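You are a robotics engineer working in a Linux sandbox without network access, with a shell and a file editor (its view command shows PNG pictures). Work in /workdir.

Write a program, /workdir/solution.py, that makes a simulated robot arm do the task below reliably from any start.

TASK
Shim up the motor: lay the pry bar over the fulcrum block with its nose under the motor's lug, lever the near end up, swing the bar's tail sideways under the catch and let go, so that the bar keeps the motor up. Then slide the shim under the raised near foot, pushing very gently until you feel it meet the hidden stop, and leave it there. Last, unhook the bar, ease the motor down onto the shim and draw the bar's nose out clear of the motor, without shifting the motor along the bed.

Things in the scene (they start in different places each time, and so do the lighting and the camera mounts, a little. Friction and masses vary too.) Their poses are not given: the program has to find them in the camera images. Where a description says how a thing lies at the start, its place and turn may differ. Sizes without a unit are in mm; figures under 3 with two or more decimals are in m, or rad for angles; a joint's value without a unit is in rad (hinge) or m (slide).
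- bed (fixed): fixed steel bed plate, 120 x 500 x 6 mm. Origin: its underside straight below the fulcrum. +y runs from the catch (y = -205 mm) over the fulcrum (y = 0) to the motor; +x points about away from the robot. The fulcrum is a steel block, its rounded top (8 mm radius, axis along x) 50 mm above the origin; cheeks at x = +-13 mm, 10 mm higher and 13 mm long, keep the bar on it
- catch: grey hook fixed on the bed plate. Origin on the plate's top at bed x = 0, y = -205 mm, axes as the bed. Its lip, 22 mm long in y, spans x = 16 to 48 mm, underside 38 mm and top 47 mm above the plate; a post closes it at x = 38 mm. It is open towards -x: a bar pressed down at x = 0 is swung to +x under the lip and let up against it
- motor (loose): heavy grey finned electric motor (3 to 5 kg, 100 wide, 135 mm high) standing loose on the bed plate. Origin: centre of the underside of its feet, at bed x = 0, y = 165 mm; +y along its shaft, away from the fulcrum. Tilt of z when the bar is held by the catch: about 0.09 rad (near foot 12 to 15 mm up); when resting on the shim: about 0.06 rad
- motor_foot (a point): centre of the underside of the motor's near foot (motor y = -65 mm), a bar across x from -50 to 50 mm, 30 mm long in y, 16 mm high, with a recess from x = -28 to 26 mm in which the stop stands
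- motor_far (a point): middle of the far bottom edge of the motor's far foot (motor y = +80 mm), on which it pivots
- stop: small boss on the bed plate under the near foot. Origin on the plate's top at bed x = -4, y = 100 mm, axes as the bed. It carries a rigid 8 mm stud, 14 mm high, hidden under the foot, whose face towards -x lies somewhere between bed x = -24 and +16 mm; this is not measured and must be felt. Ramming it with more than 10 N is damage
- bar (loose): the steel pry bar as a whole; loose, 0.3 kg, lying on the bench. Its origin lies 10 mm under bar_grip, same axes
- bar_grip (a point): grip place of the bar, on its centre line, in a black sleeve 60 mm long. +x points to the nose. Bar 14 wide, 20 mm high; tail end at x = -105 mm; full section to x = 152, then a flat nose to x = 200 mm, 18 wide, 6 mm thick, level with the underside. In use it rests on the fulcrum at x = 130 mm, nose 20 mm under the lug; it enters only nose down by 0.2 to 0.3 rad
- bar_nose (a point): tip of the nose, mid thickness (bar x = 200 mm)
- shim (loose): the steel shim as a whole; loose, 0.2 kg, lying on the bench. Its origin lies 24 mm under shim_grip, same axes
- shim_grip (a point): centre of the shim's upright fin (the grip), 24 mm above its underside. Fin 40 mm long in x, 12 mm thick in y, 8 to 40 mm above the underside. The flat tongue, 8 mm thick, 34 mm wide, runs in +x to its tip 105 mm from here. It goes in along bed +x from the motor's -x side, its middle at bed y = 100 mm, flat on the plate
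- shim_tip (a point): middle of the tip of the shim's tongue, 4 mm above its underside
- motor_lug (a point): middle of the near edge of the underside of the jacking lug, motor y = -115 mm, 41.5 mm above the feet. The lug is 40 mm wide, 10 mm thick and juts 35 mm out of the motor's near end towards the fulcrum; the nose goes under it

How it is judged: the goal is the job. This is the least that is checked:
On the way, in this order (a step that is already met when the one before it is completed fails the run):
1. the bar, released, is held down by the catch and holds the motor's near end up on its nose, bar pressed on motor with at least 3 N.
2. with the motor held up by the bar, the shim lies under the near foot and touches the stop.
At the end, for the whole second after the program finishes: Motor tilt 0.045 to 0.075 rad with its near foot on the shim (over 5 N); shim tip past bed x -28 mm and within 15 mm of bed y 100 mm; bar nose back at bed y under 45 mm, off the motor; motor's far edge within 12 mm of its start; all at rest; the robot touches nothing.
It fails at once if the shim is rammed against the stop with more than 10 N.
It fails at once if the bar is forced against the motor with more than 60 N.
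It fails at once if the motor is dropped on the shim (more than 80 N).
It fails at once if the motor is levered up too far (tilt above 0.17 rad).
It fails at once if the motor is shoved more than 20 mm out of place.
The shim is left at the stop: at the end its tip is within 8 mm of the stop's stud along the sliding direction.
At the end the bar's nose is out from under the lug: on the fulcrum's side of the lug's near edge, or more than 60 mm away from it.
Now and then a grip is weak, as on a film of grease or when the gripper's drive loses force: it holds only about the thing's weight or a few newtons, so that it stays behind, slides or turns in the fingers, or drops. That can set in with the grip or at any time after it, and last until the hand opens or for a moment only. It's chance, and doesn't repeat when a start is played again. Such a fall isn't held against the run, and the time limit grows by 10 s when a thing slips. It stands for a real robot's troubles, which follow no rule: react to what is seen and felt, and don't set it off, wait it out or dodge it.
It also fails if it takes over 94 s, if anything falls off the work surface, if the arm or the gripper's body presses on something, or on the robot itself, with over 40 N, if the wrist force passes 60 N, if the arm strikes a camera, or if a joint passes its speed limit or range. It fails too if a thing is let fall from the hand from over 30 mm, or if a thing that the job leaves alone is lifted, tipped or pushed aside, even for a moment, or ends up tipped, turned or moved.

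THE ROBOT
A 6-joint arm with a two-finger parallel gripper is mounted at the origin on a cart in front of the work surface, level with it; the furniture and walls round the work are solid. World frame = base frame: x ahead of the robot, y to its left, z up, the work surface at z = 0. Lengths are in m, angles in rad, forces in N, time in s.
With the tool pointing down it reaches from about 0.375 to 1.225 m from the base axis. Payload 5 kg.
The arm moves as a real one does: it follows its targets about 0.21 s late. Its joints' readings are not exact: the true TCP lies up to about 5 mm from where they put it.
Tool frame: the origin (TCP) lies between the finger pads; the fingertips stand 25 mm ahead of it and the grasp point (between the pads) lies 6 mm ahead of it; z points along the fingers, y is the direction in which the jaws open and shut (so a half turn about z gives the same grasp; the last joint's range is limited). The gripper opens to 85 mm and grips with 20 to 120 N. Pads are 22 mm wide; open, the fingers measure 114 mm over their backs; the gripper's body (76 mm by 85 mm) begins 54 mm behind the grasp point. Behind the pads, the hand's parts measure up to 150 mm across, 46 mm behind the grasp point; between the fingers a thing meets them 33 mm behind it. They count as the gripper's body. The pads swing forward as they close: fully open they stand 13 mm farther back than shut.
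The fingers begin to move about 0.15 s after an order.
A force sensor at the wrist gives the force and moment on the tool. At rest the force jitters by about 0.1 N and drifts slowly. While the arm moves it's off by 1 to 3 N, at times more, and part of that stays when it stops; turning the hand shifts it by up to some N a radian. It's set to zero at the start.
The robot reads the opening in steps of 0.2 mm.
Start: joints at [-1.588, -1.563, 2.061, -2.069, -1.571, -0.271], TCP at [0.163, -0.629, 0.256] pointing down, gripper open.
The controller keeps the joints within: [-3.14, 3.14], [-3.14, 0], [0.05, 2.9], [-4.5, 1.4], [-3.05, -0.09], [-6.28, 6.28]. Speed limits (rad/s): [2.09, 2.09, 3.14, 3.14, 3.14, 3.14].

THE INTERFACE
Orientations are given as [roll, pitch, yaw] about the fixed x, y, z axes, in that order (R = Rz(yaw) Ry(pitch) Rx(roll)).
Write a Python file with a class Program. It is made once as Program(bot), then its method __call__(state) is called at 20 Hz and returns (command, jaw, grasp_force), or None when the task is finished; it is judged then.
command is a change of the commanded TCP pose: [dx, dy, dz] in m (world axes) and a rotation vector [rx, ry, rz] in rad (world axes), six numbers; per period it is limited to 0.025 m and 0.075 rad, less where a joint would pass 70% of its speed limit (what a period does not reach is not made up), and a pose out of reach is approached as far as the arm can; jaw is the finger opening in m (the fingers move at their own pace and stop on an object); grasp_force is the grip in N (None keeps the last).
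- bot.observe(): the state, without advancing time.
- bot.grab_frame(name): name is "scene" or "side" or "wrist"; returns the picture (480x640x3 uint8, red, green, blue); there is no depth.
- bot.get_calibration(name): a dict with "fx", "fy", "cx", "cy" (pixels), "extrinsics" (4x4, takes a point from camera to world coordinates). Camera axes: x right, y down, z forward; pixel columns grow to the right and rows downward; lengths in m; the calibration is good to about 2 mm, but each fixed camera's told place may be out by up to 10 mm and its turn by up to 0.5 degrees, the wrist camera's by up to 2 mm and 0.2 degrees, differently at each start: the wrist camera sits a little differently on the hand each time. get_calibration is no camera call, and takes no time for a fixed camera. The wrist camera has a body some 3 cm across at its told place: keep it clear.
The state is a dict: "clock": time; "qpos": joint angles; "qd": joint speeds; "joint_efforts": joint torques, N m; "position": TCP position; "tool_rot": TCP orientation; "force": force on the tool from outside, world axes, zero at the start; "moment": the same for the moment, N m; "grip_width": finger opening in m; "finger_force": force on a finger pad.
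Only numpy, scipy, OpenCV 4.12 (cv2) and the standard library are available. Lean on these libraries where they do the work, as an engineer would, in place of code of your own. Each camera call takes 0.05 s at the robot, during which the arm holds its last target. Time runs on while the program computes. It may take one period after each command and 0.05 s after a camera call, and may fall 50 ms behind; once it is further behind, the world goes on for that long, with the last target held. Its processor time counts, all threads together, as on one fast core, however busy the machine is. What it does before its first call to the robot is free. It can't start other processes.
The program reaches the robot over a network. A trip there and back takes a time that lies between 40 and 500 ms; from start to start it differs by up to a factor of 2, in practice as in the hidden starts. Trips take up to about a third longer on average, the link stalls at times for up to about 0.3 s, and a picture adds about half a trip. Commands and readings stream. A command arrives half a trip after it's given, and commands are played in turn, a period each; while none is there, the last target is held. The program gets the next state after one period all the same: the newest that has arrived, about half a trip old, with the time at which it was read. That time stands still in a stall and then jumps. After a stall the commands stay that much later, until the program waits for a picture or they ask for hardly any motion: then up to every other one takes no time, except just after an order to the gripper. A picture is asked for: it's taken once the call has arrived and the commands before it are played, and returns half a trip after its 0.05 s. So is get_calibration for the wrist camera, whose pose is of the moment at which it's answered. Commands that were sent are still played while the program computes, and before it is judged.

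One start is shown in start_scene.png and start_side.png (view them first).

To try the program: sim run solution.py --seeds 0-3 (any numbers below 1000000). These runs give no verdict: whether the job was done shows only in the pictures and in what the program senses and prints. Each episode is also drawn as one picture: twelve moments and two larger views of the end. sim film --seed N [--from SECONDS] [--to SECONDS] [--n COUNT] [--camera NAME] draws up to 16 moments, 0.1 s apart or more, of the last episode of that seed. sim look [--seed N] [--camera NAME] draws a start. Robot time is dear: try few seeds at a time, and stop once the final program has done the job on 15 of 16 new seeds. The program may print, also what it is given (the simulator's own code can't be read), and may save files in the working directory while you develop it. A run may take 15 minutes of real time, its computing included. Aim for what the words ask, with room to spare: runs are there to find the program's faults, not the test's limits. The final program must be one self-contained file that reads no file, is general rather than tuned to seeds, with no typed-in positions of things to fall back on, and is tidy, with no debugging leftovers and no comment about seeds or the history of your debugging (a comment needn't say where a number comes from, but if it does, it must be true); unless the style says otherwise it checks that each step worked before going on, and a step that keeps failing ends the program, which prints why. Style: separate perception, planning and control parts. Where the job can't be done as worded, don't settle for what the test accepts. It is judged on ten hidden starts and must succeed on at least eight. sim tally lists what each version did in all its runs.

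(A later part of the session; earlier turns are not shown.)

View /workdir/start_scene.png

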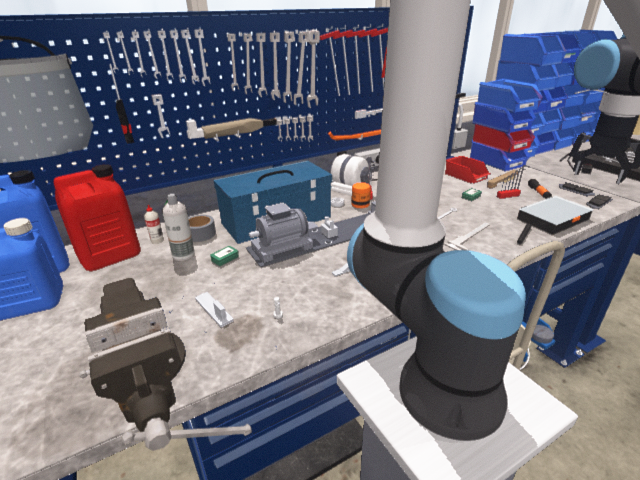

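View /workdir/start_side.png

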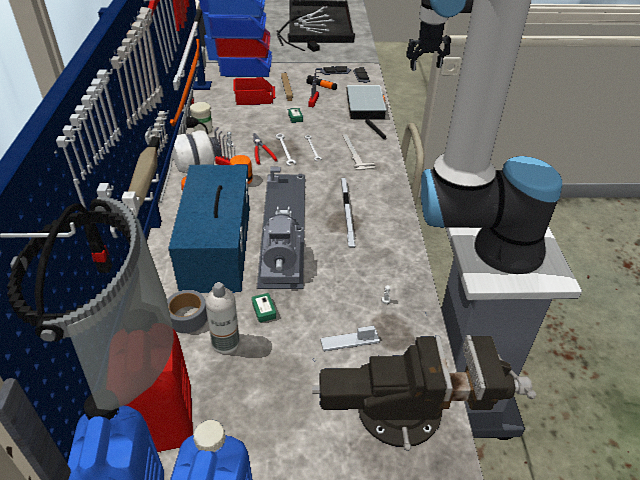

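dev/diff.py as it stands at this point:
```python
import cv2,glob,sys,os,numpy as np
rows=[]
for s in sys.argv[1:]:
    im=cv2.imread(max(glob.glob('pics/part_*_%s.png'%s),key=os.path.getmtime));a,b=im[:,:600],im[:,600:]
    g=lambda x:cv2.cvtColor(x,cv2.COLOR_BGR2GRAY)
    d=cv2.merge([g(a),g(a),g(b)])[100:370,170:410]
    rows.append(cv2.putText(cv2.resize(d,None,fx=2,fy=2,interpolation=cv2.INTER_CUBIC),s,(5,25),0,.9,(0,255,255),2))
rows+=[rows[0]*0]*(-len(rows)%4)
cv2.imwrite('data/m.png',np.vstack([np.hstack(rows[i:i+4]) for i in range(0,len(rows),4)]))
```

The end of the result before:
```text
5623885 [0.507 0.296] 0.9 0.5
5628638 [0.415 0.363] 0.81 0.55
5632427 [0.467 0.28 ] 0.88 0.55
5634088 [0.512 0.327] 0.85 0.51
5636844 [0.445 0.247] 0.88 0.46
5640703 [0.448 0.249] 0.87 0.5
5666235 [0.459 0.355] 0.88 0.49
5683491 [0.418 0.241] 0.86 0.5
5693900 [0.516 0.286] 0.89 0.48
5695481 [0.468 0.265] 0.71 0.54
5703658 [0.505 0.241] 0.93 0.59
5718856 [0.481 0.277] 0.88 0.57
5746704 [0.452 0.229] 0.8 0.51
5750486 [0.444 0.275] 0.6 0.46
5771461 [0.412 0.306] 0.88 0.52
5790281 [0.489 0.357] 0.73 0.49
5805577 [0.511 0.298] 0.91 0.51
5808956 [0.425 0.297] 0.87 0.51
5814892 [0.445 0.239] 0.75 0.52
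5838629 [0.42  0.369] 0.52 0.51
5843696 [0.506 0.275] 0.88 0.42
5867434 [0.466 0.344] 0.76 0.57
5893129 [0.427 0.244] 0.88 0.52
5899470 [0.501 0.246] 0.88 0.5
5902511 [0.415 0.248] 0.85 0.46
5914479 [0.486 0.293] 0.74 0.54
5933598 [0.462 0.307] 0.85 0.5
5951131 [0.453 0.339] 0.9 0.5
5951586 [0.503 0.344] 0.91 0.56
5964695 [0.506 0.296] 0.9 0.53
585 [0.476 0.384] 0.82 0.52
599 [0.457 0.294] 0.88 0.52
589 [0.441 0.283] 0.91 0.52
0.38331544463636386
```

```bash
cd /workdir && md5sum solution.py; sim run solution.py --seeds 108-111
```

```text
68fd03423ca320d1da04b93e40d45189  solution.py
seed 108: ran (58.45 s, 0.9 s of it while the program computed)
  peaks (forces smoothed over 0.04 s; joint_speed as a share of its limit): {'wrist_N': 19.25, 'joint_speed': 0.58}
  printed:
      4.7 s  bed seen with support 0.72, bar with 0.66
     19.0 s  the catch holds the bar, and the bar holds the motor up
     21.8 s  shim seen with support 0.79
     44.2 s  stop felt at bed x = -17.1 mm; shim's tip seen at -16.0 mm, 0.4 mm off its track, with support 0.73
     57.1 s  done: the motor rests on the shim and the bar is clear
seed 109: ran (71.51 s, 0.92 s of it while the program computed)
  peaks (forces smoothed over 0.04 s; joint_speed as a share of its limit): {'wrist_N': 21.45, 'joint_speed': 0.51}
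  printed:
      4.7 s  bed seen with support 0.71, bar with 0.70
     19.0 s  the catch holds the bar, and the bar holds the motor up
     22.2 s  shim seen with support 0.84
     56.7 s  stop felt at bed x = 7.4 mm; shim's tip seen at 7.7 mm, 2.4 mm off its track, with support 0.73
     70.1 s  done: the motor rests on the shim and the bar is clear
seed 110: ran (66.17 s, 0.93 s of it while the program computed)
  peaks (forces smoothed over 0.04 s; joint_speed as a share of its limit): {'wrist_N': 22.51, 'joint_speed': 0.57}
  printed:
      4.3 s  bed seen with support 0.70, bar with 0.74
     18.2 s  the catch holds the bar, and the bar holds the motor up
     21.1 s  shim seen with support 0.81
     51.8 s  stop felt at bed x = 0.5 mm; shim's tip seen at 0.8 mm, 0.7 mm off its track, with support 0.72
     64.8 s  done: the motor rests on the shim and the bar is clear
seed 111: ran (81.73 s, 0.99 s of it while the program computed)
  peaks (forces smoothed over 0.04 s; joint_speed as a share of its limit): {'wrist_N': 20.43, 'joint_speed': 0.49}
  printed:
      4.5 s  bed seen with support 0.78, bar with 0.60
     18.4 s  the catch holds the bar, and the bar holds the motor up
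     21.7 s  shim seen with support 0.75
     30.6 s  trouble in placing the shim: the shim caught on its way under the foot
     33.6 s  shim seen with support 0.69
     67.4 s  stop felt at bed x = 12.5 mm; shim's tip seen at 12.8 mm, 1.1 mm off its track, with support 0.62
     80.4 s  done: the motor rests on the shim and the bar is clear
seed 108 drawn, picture: /workdir/pics/film_130_108.png
seed 109 drawn, picture: /workdir/pics/film_130_109.png
seed 110 drawn, picture: /workdir/pics/film_130_110.png
seed 111 drawn, picture: /workdir/pics/film_130_111.png
4 run
```

```bash
cd /workdir && sim run solution.py --seeds 112-117
```

```text
seed 112: ran (66.33 s, 0.79 s of it while the program computed)
  peaks (forces smoothed over 0.04 s; joint_speed as a share of its limit): {'wrist_N': 21.43, 'joint_speed': 0.54}
  printed:
      4.5 s  bed seen with support 0.77, bar with 0.65
     19.3 s  the catch holds the bar, and the bar holds the motor up
     22.2 s  shim seen with support 0.83
     51.9 s  stop felt at bed x = -3.9 mm; shim's tip seen at -4.0 mm, 1.8 mm off its track, with support 0.72
     65.0 s  done: the motor rests on the shim and the bar is clear
seed 113: ran (68.38 s, 0.82 s of it while the program computed)
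  peaks (forces smoothed over 0.04 s; joint_speed as a share of its limit): {'wrist_N': 23.8, 'joint_speed': 0.57}
  printed:
      4.8 s  bed seen with support 0.77, bar with 0.70
     18.9 s  the catch holds the bar, and the bar holds the motor up
     21.9 s  shim seen with support 0.80
     54.2 s  stop felt at bed x = 2.5 mm; shim's tip seen at 2.8 mm, 1.0 mm off its track, with support 0.80
     67.0 s  done: the motor rests on the shim and the bar is clear
seed 114: ran (84.05 s, 1.53 s of it while the program computed)
  peaks (forces smoothed over 0.04 s; joint_speed as a share of its limit): {'wrist_N': 17.88, 'joint_speed': 0.62}
  printed:
      4.5 s  bed seen with support 0.81, bar with 0.65
     11.3 s  trouble in propping the motor up: the grip has lost its force
     16.2 s  bar seen with support 0.77
     29.5 s  the catch holds the bar, and the bar holds the motor up
     32.7 s  shim seen with support 0.79
     69.7 s  stop felt at bed x = 14.5 mm; shim's tip seen at 15.3 mm, 0.9 mm off its track, with support 0.73
     82.7 s  done: the motor rests on the shim and the bar is clear
seed 115: ran (66.73 s, 0.72 s of it while the program computed)
  peaks (forces smoothed over 0.04 s; joint_speed as a share of its limit): {'wrist_N': 25.87, 'joint_speed': 0.55}
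  printed:
      4.9 s  bed seen with support 0.80, bar with 0.71
     19.5 s  the catch holds the bar, and the bar holds the motor up
     23.0 s  shim seen with support 0.78
     52.8 s  stop felt at bed x = -0.5 mm; shim's tip seen at 0.5 mm, 0.4 mm off its track, with support 0.78
     65.4 s  done: the motor rests on the shim and the bar is clear
seed 116: ran (59.85 s, 0.78 s of it while the program computed)
  peaks (forces smoothed over 0.04 s; joint_speed as a share of its limit): {'wrist_N': 24.55, 'joint_speed': 0.49}
  printed:
      4.8 s  bed seen with support 0.75, bar with 0.67
     19.3 s  the catch holds the bar, and the bar holds the motor up
     22.9 s  shim seen with support 0.74
     45.5 s  stop felt at bed x = -18.2 mm; shim's tip seen at -17.6 mm, -1.2 mm off its track, with support 0.73
     58.4 s  done: the motor rests on the shim and the bar is clear
seed 117: ran (71.5 s, 1.05 s of it while the program computed)
  peaks (forces smoothed over 0.04 s; joint_speed as a share of its limit): {'wrist_N': 20.25, 'joint_speed': 0.59}
  printed:
      4.9 s  bed seen with support 0.76, bar with 0.73
     19.0 s  the catch holds the bar, and the bar holds the motor up
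     22.1 s  shim seen with support 0.74
     56.4 s  stop felt at bed x = 6.7 mm; shim's tip seen at 8.4 mm, 0.6 mm off its track, with support 0.77
     70.1 s  done: the motor rests on the shim and the bar is clear
seed 112 drawn, picture: /workdir/pics/film_136_112.png
seed 113 drawn, picture: /workdir/pics/film_136_113.png
seed 114 drawn, picture: /workdir/pics/film_136_114.png
seed 115 drawn, picture: /workdir/pics/film_136_115.png
seed 116 drawn, picture: /workdir/pics/film_136_116.png
seed 117 drawn, picture: /workdir/pics/film_136_117.png
6 run
```

```bash
cd /workdir && sim run solution.py --seeds 118-123; sim tally | tail -8
```

```text
seed 118: ran (66.7 s, 1.2 s of it while the program computed)
  peaks (forces smoothed over 0.04 s; joint_speed as a share of its limit): {'wrist_N': 23.49, 'joint_speed': 0.58}
  printed:
      4.9 s  bed seen with support 0.74, bar with 0.65
     19.9 s  the catch holds the bar, and the bar holds the motor up
     22.9 s  shim seen with support 0.75
     52.8 s  stop felt at bed x = -2.1 mm; shim's tip seen at -2.1 mm, -0.4 mm off its track, with support 0.76
     65.3 s  done: the motor rests on the shim and the bar is clear
seed 119: ran (70.98 s, 1.72 s of it while the program computed)
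  peaks (forces smoothed over 0.04 s; joint_speed as a share of its limit): {'wrist_N': 17.97, 'joint_speed': 0.56}
  printed:
      5.1 s  bed seen with support 0.76, bar with 0.73
     19.9 s  the catch holds the bar, and the bar holds the motor up
     23.0 s  shim seen with support 0.86
     49.4 s  stop felt at bed x = -8.5 mm; shim's tip seen at -8.2 mm, 1.0 mm off its track, with support 0.77
     53.9 s  trouble in lowering the motor: the grip has lost its force
     57.8 s  bar seen with support 0.67
     69.6 s  done: the motor rests on the shim and the bar is clear
seed 120: ran (68.11 s, 1.19 s of it while the program computed)
  peaks (forces smoothed over 0.04 s; joint_speed as a share of its limit): {'wrist_N': 18.79, 'joint_speed': 0.53}
  printed:
      5.2 s  bed seen with support 0.71, bar with 0.67
     20.1 s  the catch holds the bar, and the bar holds the motor up
     23.2 s  shim seen with support 0.77
     26.2 s  trouble in placing the shim: the grip has lost its force
     29.2 s  shim seen with support 0.78
     53.8 s  stop felt at bed x = -13.3 mm; shim's tip seen at -12.7 mm, -0.2 mm off its track, with support 0.76
     66.7 s  done: the motor rests on the shim and the bar is clear
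seed 121: ran (66.35 s, 0.79 s of it while the program computed)
  peaks (forces smoothed over 0.04 s; joint_speed as a share of its limit): {'wrist_N': 21.7, 'joint_speed': 0.57}
  printed:
      4.7 s  bed seen with support 0.70, bar with 0.62
     20.6 s  the catch holds the bar, and the bar holds the motor up
     23.4 s  shim seen with support 0.75
     52.1 s  stop felt at bed x = -2.2 mm; shim's tip seen at -1.4 mm, 2.1 mm off its track, with support 0.65
     65.0 s  done: the motor rests on the shim and the bar is clear
seed 122: ran (64.04 s, 0.78 s of it while the program computed)
  peaks (forces smoothed over 0.04 s; joint_speed as a share of its limit): {'wrist_N': 19.94, 'joint_speed': 0.48}
  printed:
      4.4 s  bed seen with support 0.76, bar with 0.70
     18.6 s  the catch holds the bar, and the bar holds the motor up
     21.9 s  shim seen with support 0.79
     50.3 s  stop felt at bed x = -5.3 mm; shim's tip seen at -4.6 mm, 0.8 mm off its track, with support 0.78
     62.7 s  done: the motor rests on the shim and the bar is clear
seed 123: ran (66.86 s, 1.39 s of it while the program computed)
  peaks (forces smoothed over 0.04 s; joint_speed as a share of its limit): {'wrist_N': 22.65, 'joint_speed': 0.56}
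  printed:
      4.5 s  bed seen with support 0.72, bar with 0.72
     19.1 s  the catch holds the bar, and the bar holds the motor up
     21.9 s  shim seen with support 0.79
     52.1 s  stop felt at bed x = -0.3 mm; shim's tip seen at 0.3 mm, 0.2 mm off its track, with support 0.74
     65.5 s  done: the motor rests on the shim and the bar is clear
seed 118 drawn, picture: /workdir/pics/film_142_118.png
seed 119 drawn, picture: /workdir/pics/film_142_119.png
seed 120 drawn, picture: /workdir/pics/film_142_120.png
seed 121 drawn, picture: /workdir/pics/film_142_121.png
seed 122 drawn, picture: /workdir/pics/film_142_122.png
seed 123 drawn, picture: /workdir/pics/film_142_123.png
6 run
version 19, dev/logged.py: 4 runs, on seeds 0,2,4,7; peak wrist force 29 N, highest fall 46 mm, largest shift of a thing to be left alone 10 mm
version 20, dev/logged.py: 2 runs, on seeds 3,7; peak wrist force 29 N, highest fall 34 mm, largest shift of a thing to be left alone 10 mm
version 21, solution.py: 4 runs, on seeds 100-103; peak wrist force 28 N, highest fall 1 mm, largest shift of a thing to be left alone 10 mm
version 22, dev/logged.py: 1 runs, on seeds 102; peak wrist force 21 N, highest fall 0 mm, largest shift of a thing to be left alone 10 mm
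version 23, solution.py: 4 runs, on seeds 104-107; peak wrist force 42 N, highest fall 1 mm, largest shift of a thing to be left alone 21 mm
version 24, dev/logged.py: 2 runs, on seeds 104,106; peak wrist force 42 N, highest fall 1 mm, largest shift of a thing to be left alone 21 mm
version 25, dev/logged.py: 1 runs, on seeds 106; peak wrist force 23 N, highest fall 1 mm, largest shift of a thing to be left alone 10 mm
version 26, solution.py as it stands: 16 runs, on seeds 108-123; peak wrist force 26 N, highest fall 1 mm, largest shift of a thing to be left alone 10 mm
```

```bash
cd /workdir && for s in $(seq 108 123); do sim film --seed $s --n 2 --camera side >/dev/null; done; python3 dev/diff.py $(seq 108 123); python3 -c "
import cv2,glob,numpy as np
m=cv2.imread('data/m.png');cv2.imwrite('data/m.png',cv2.resize(m,None,fx=.85,fy=.85,interpolation=cv2.INTER_AREA))
I=[cv2.resize(cv2.imread(glob.glob('pics/film_*_%d.png'%s)[0])[675:,:600],(440,330)) for s in range(108,124)]
cv2.imwrite('data/w.png',np.vstack([np.hstack(I[i:i+4]) for i in range(0,16,4)]))"; md5sum solution.py; grep -n "kept_in\|plan_shim_grasp\|seed\|pickle\|open(" solution.py
```

View /workdir/data/m.png

View /workdir/data/w.png

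```text
68fd03423ca320d1da04b93e40d45189  solution.py
```

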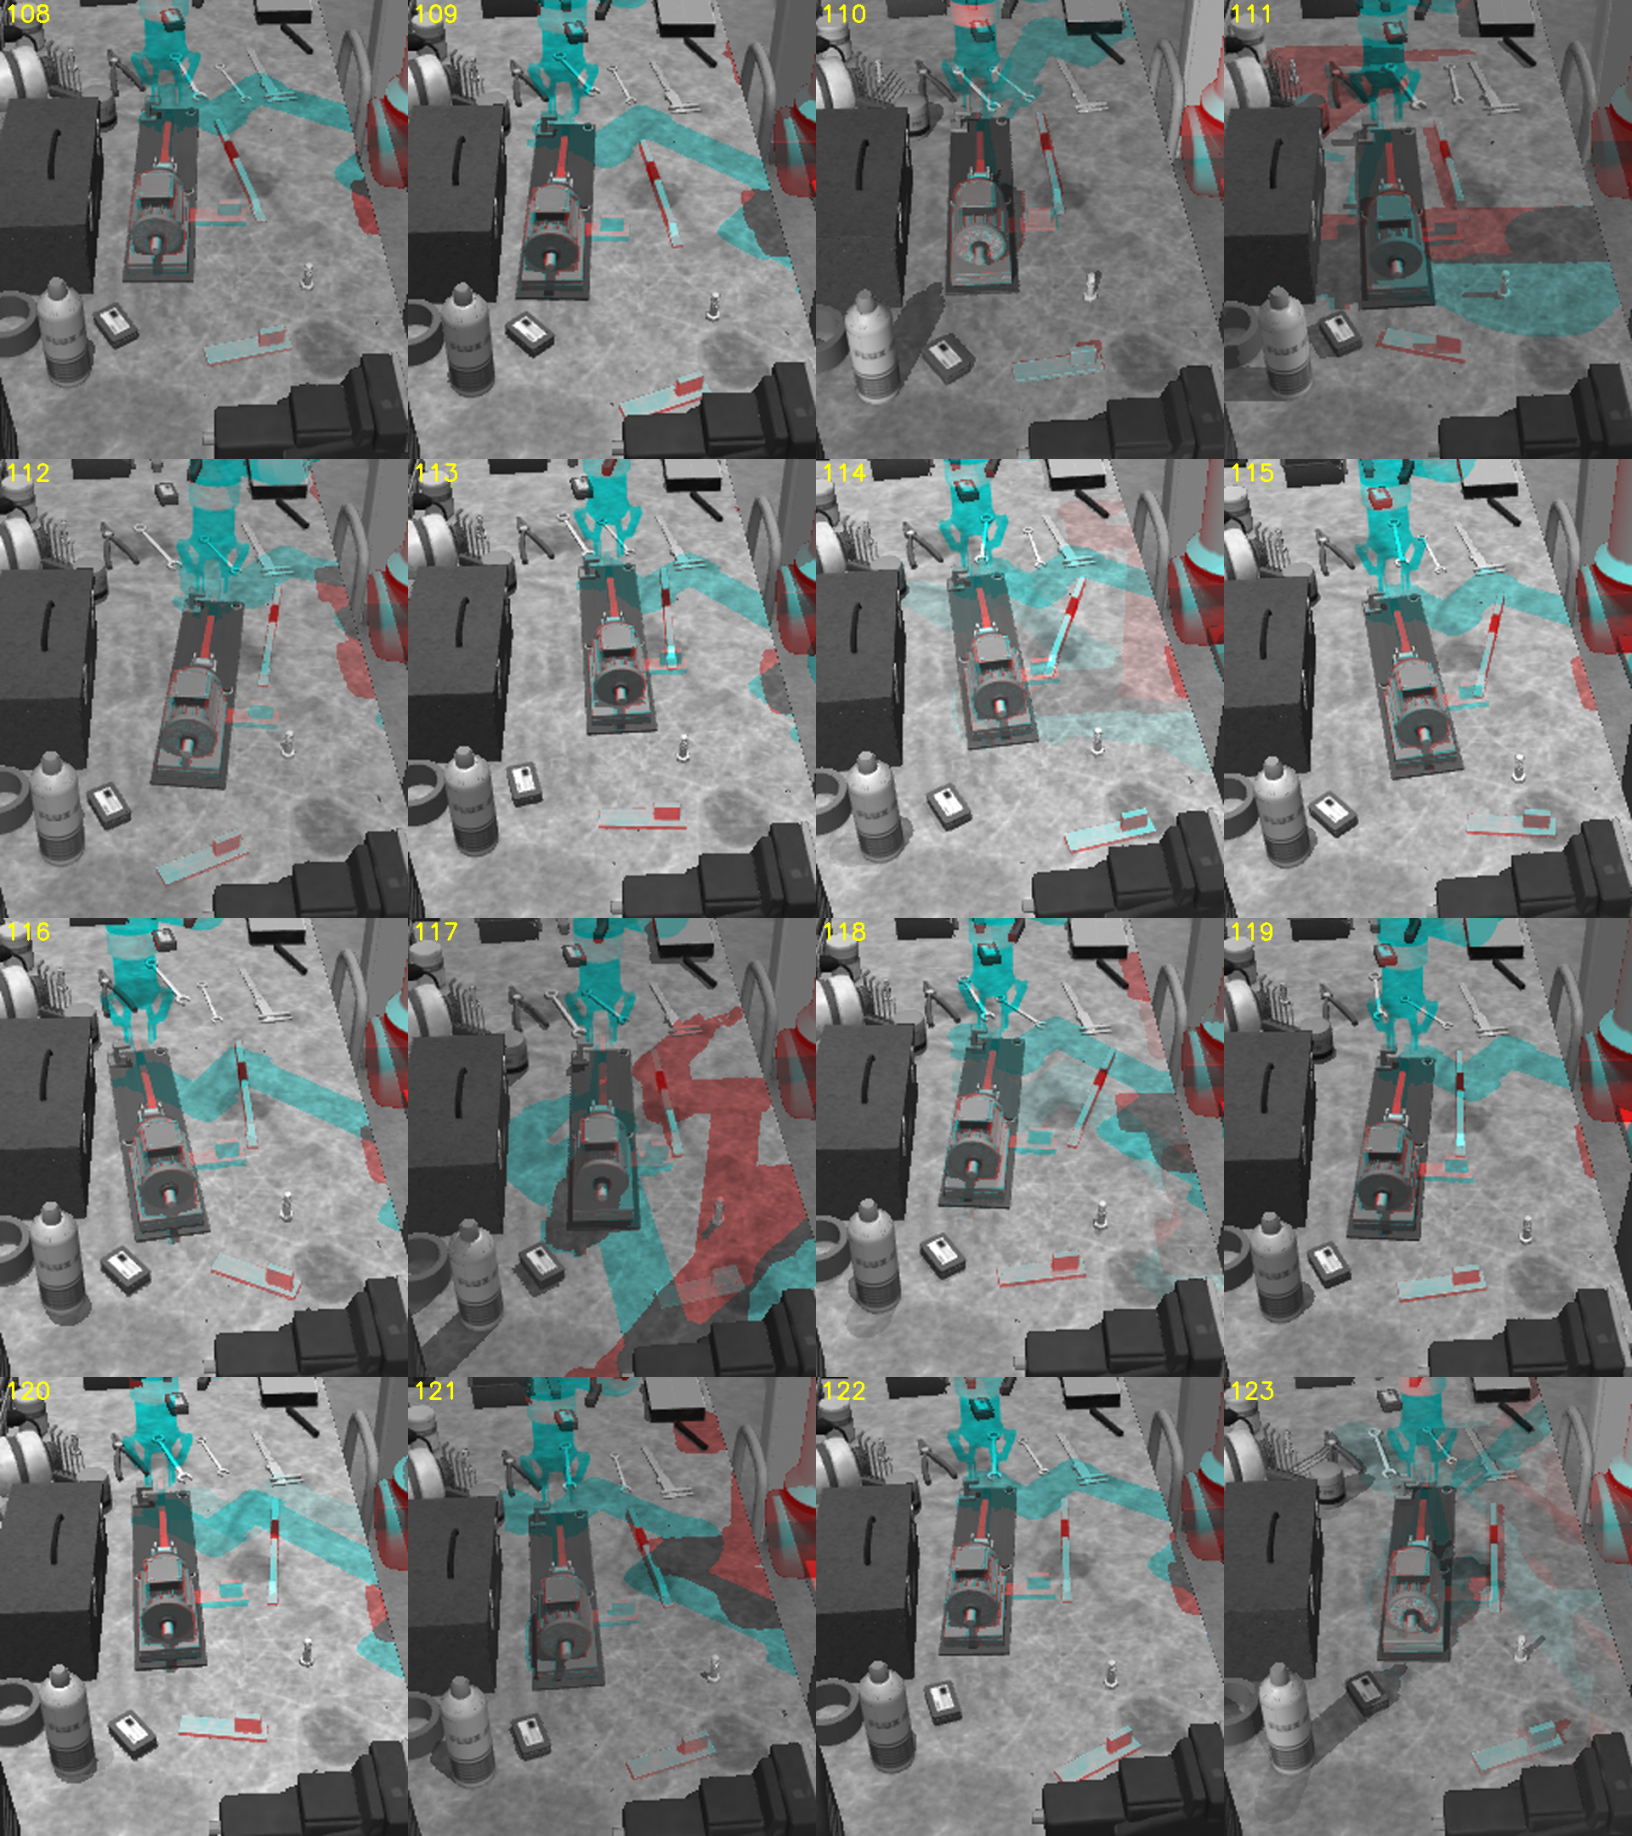

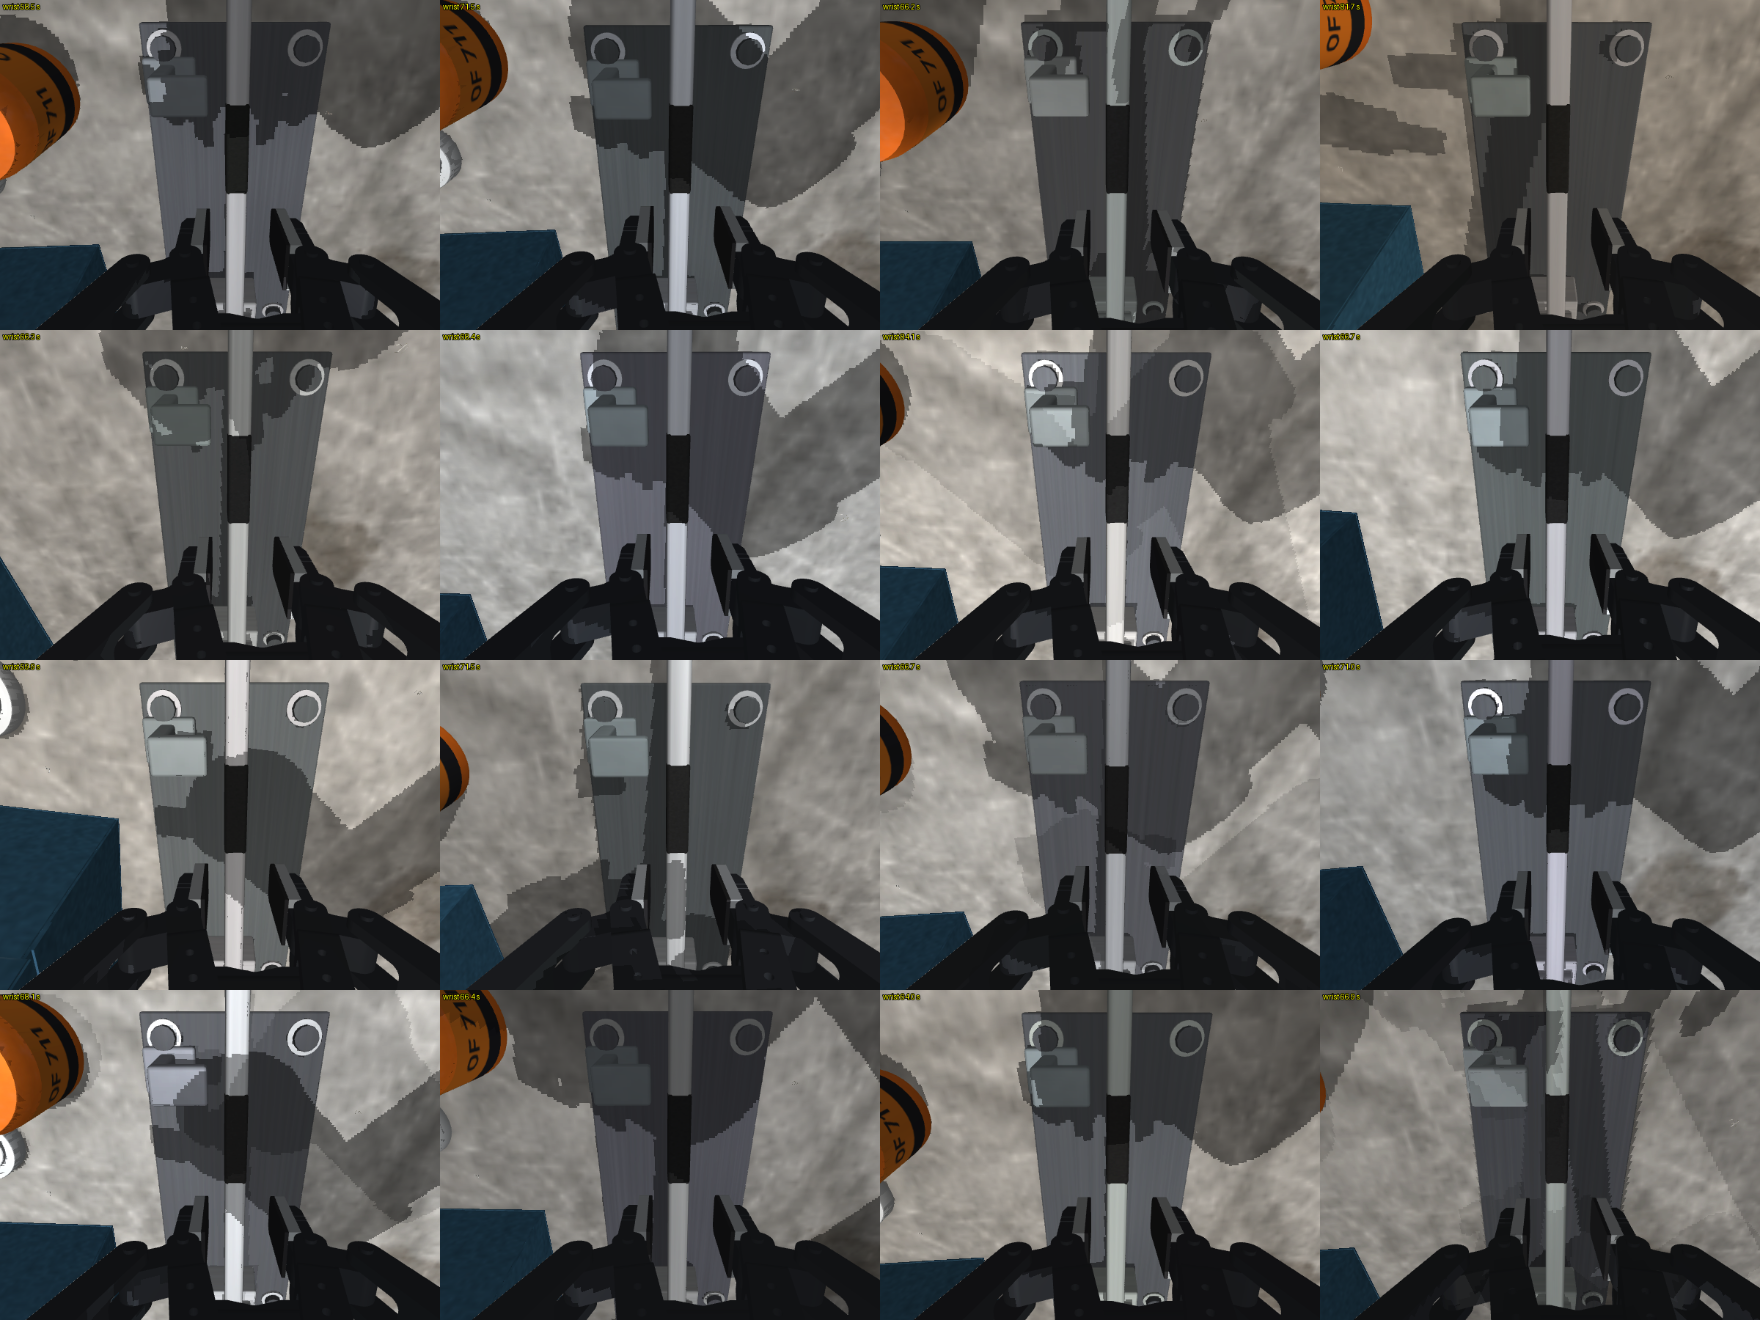

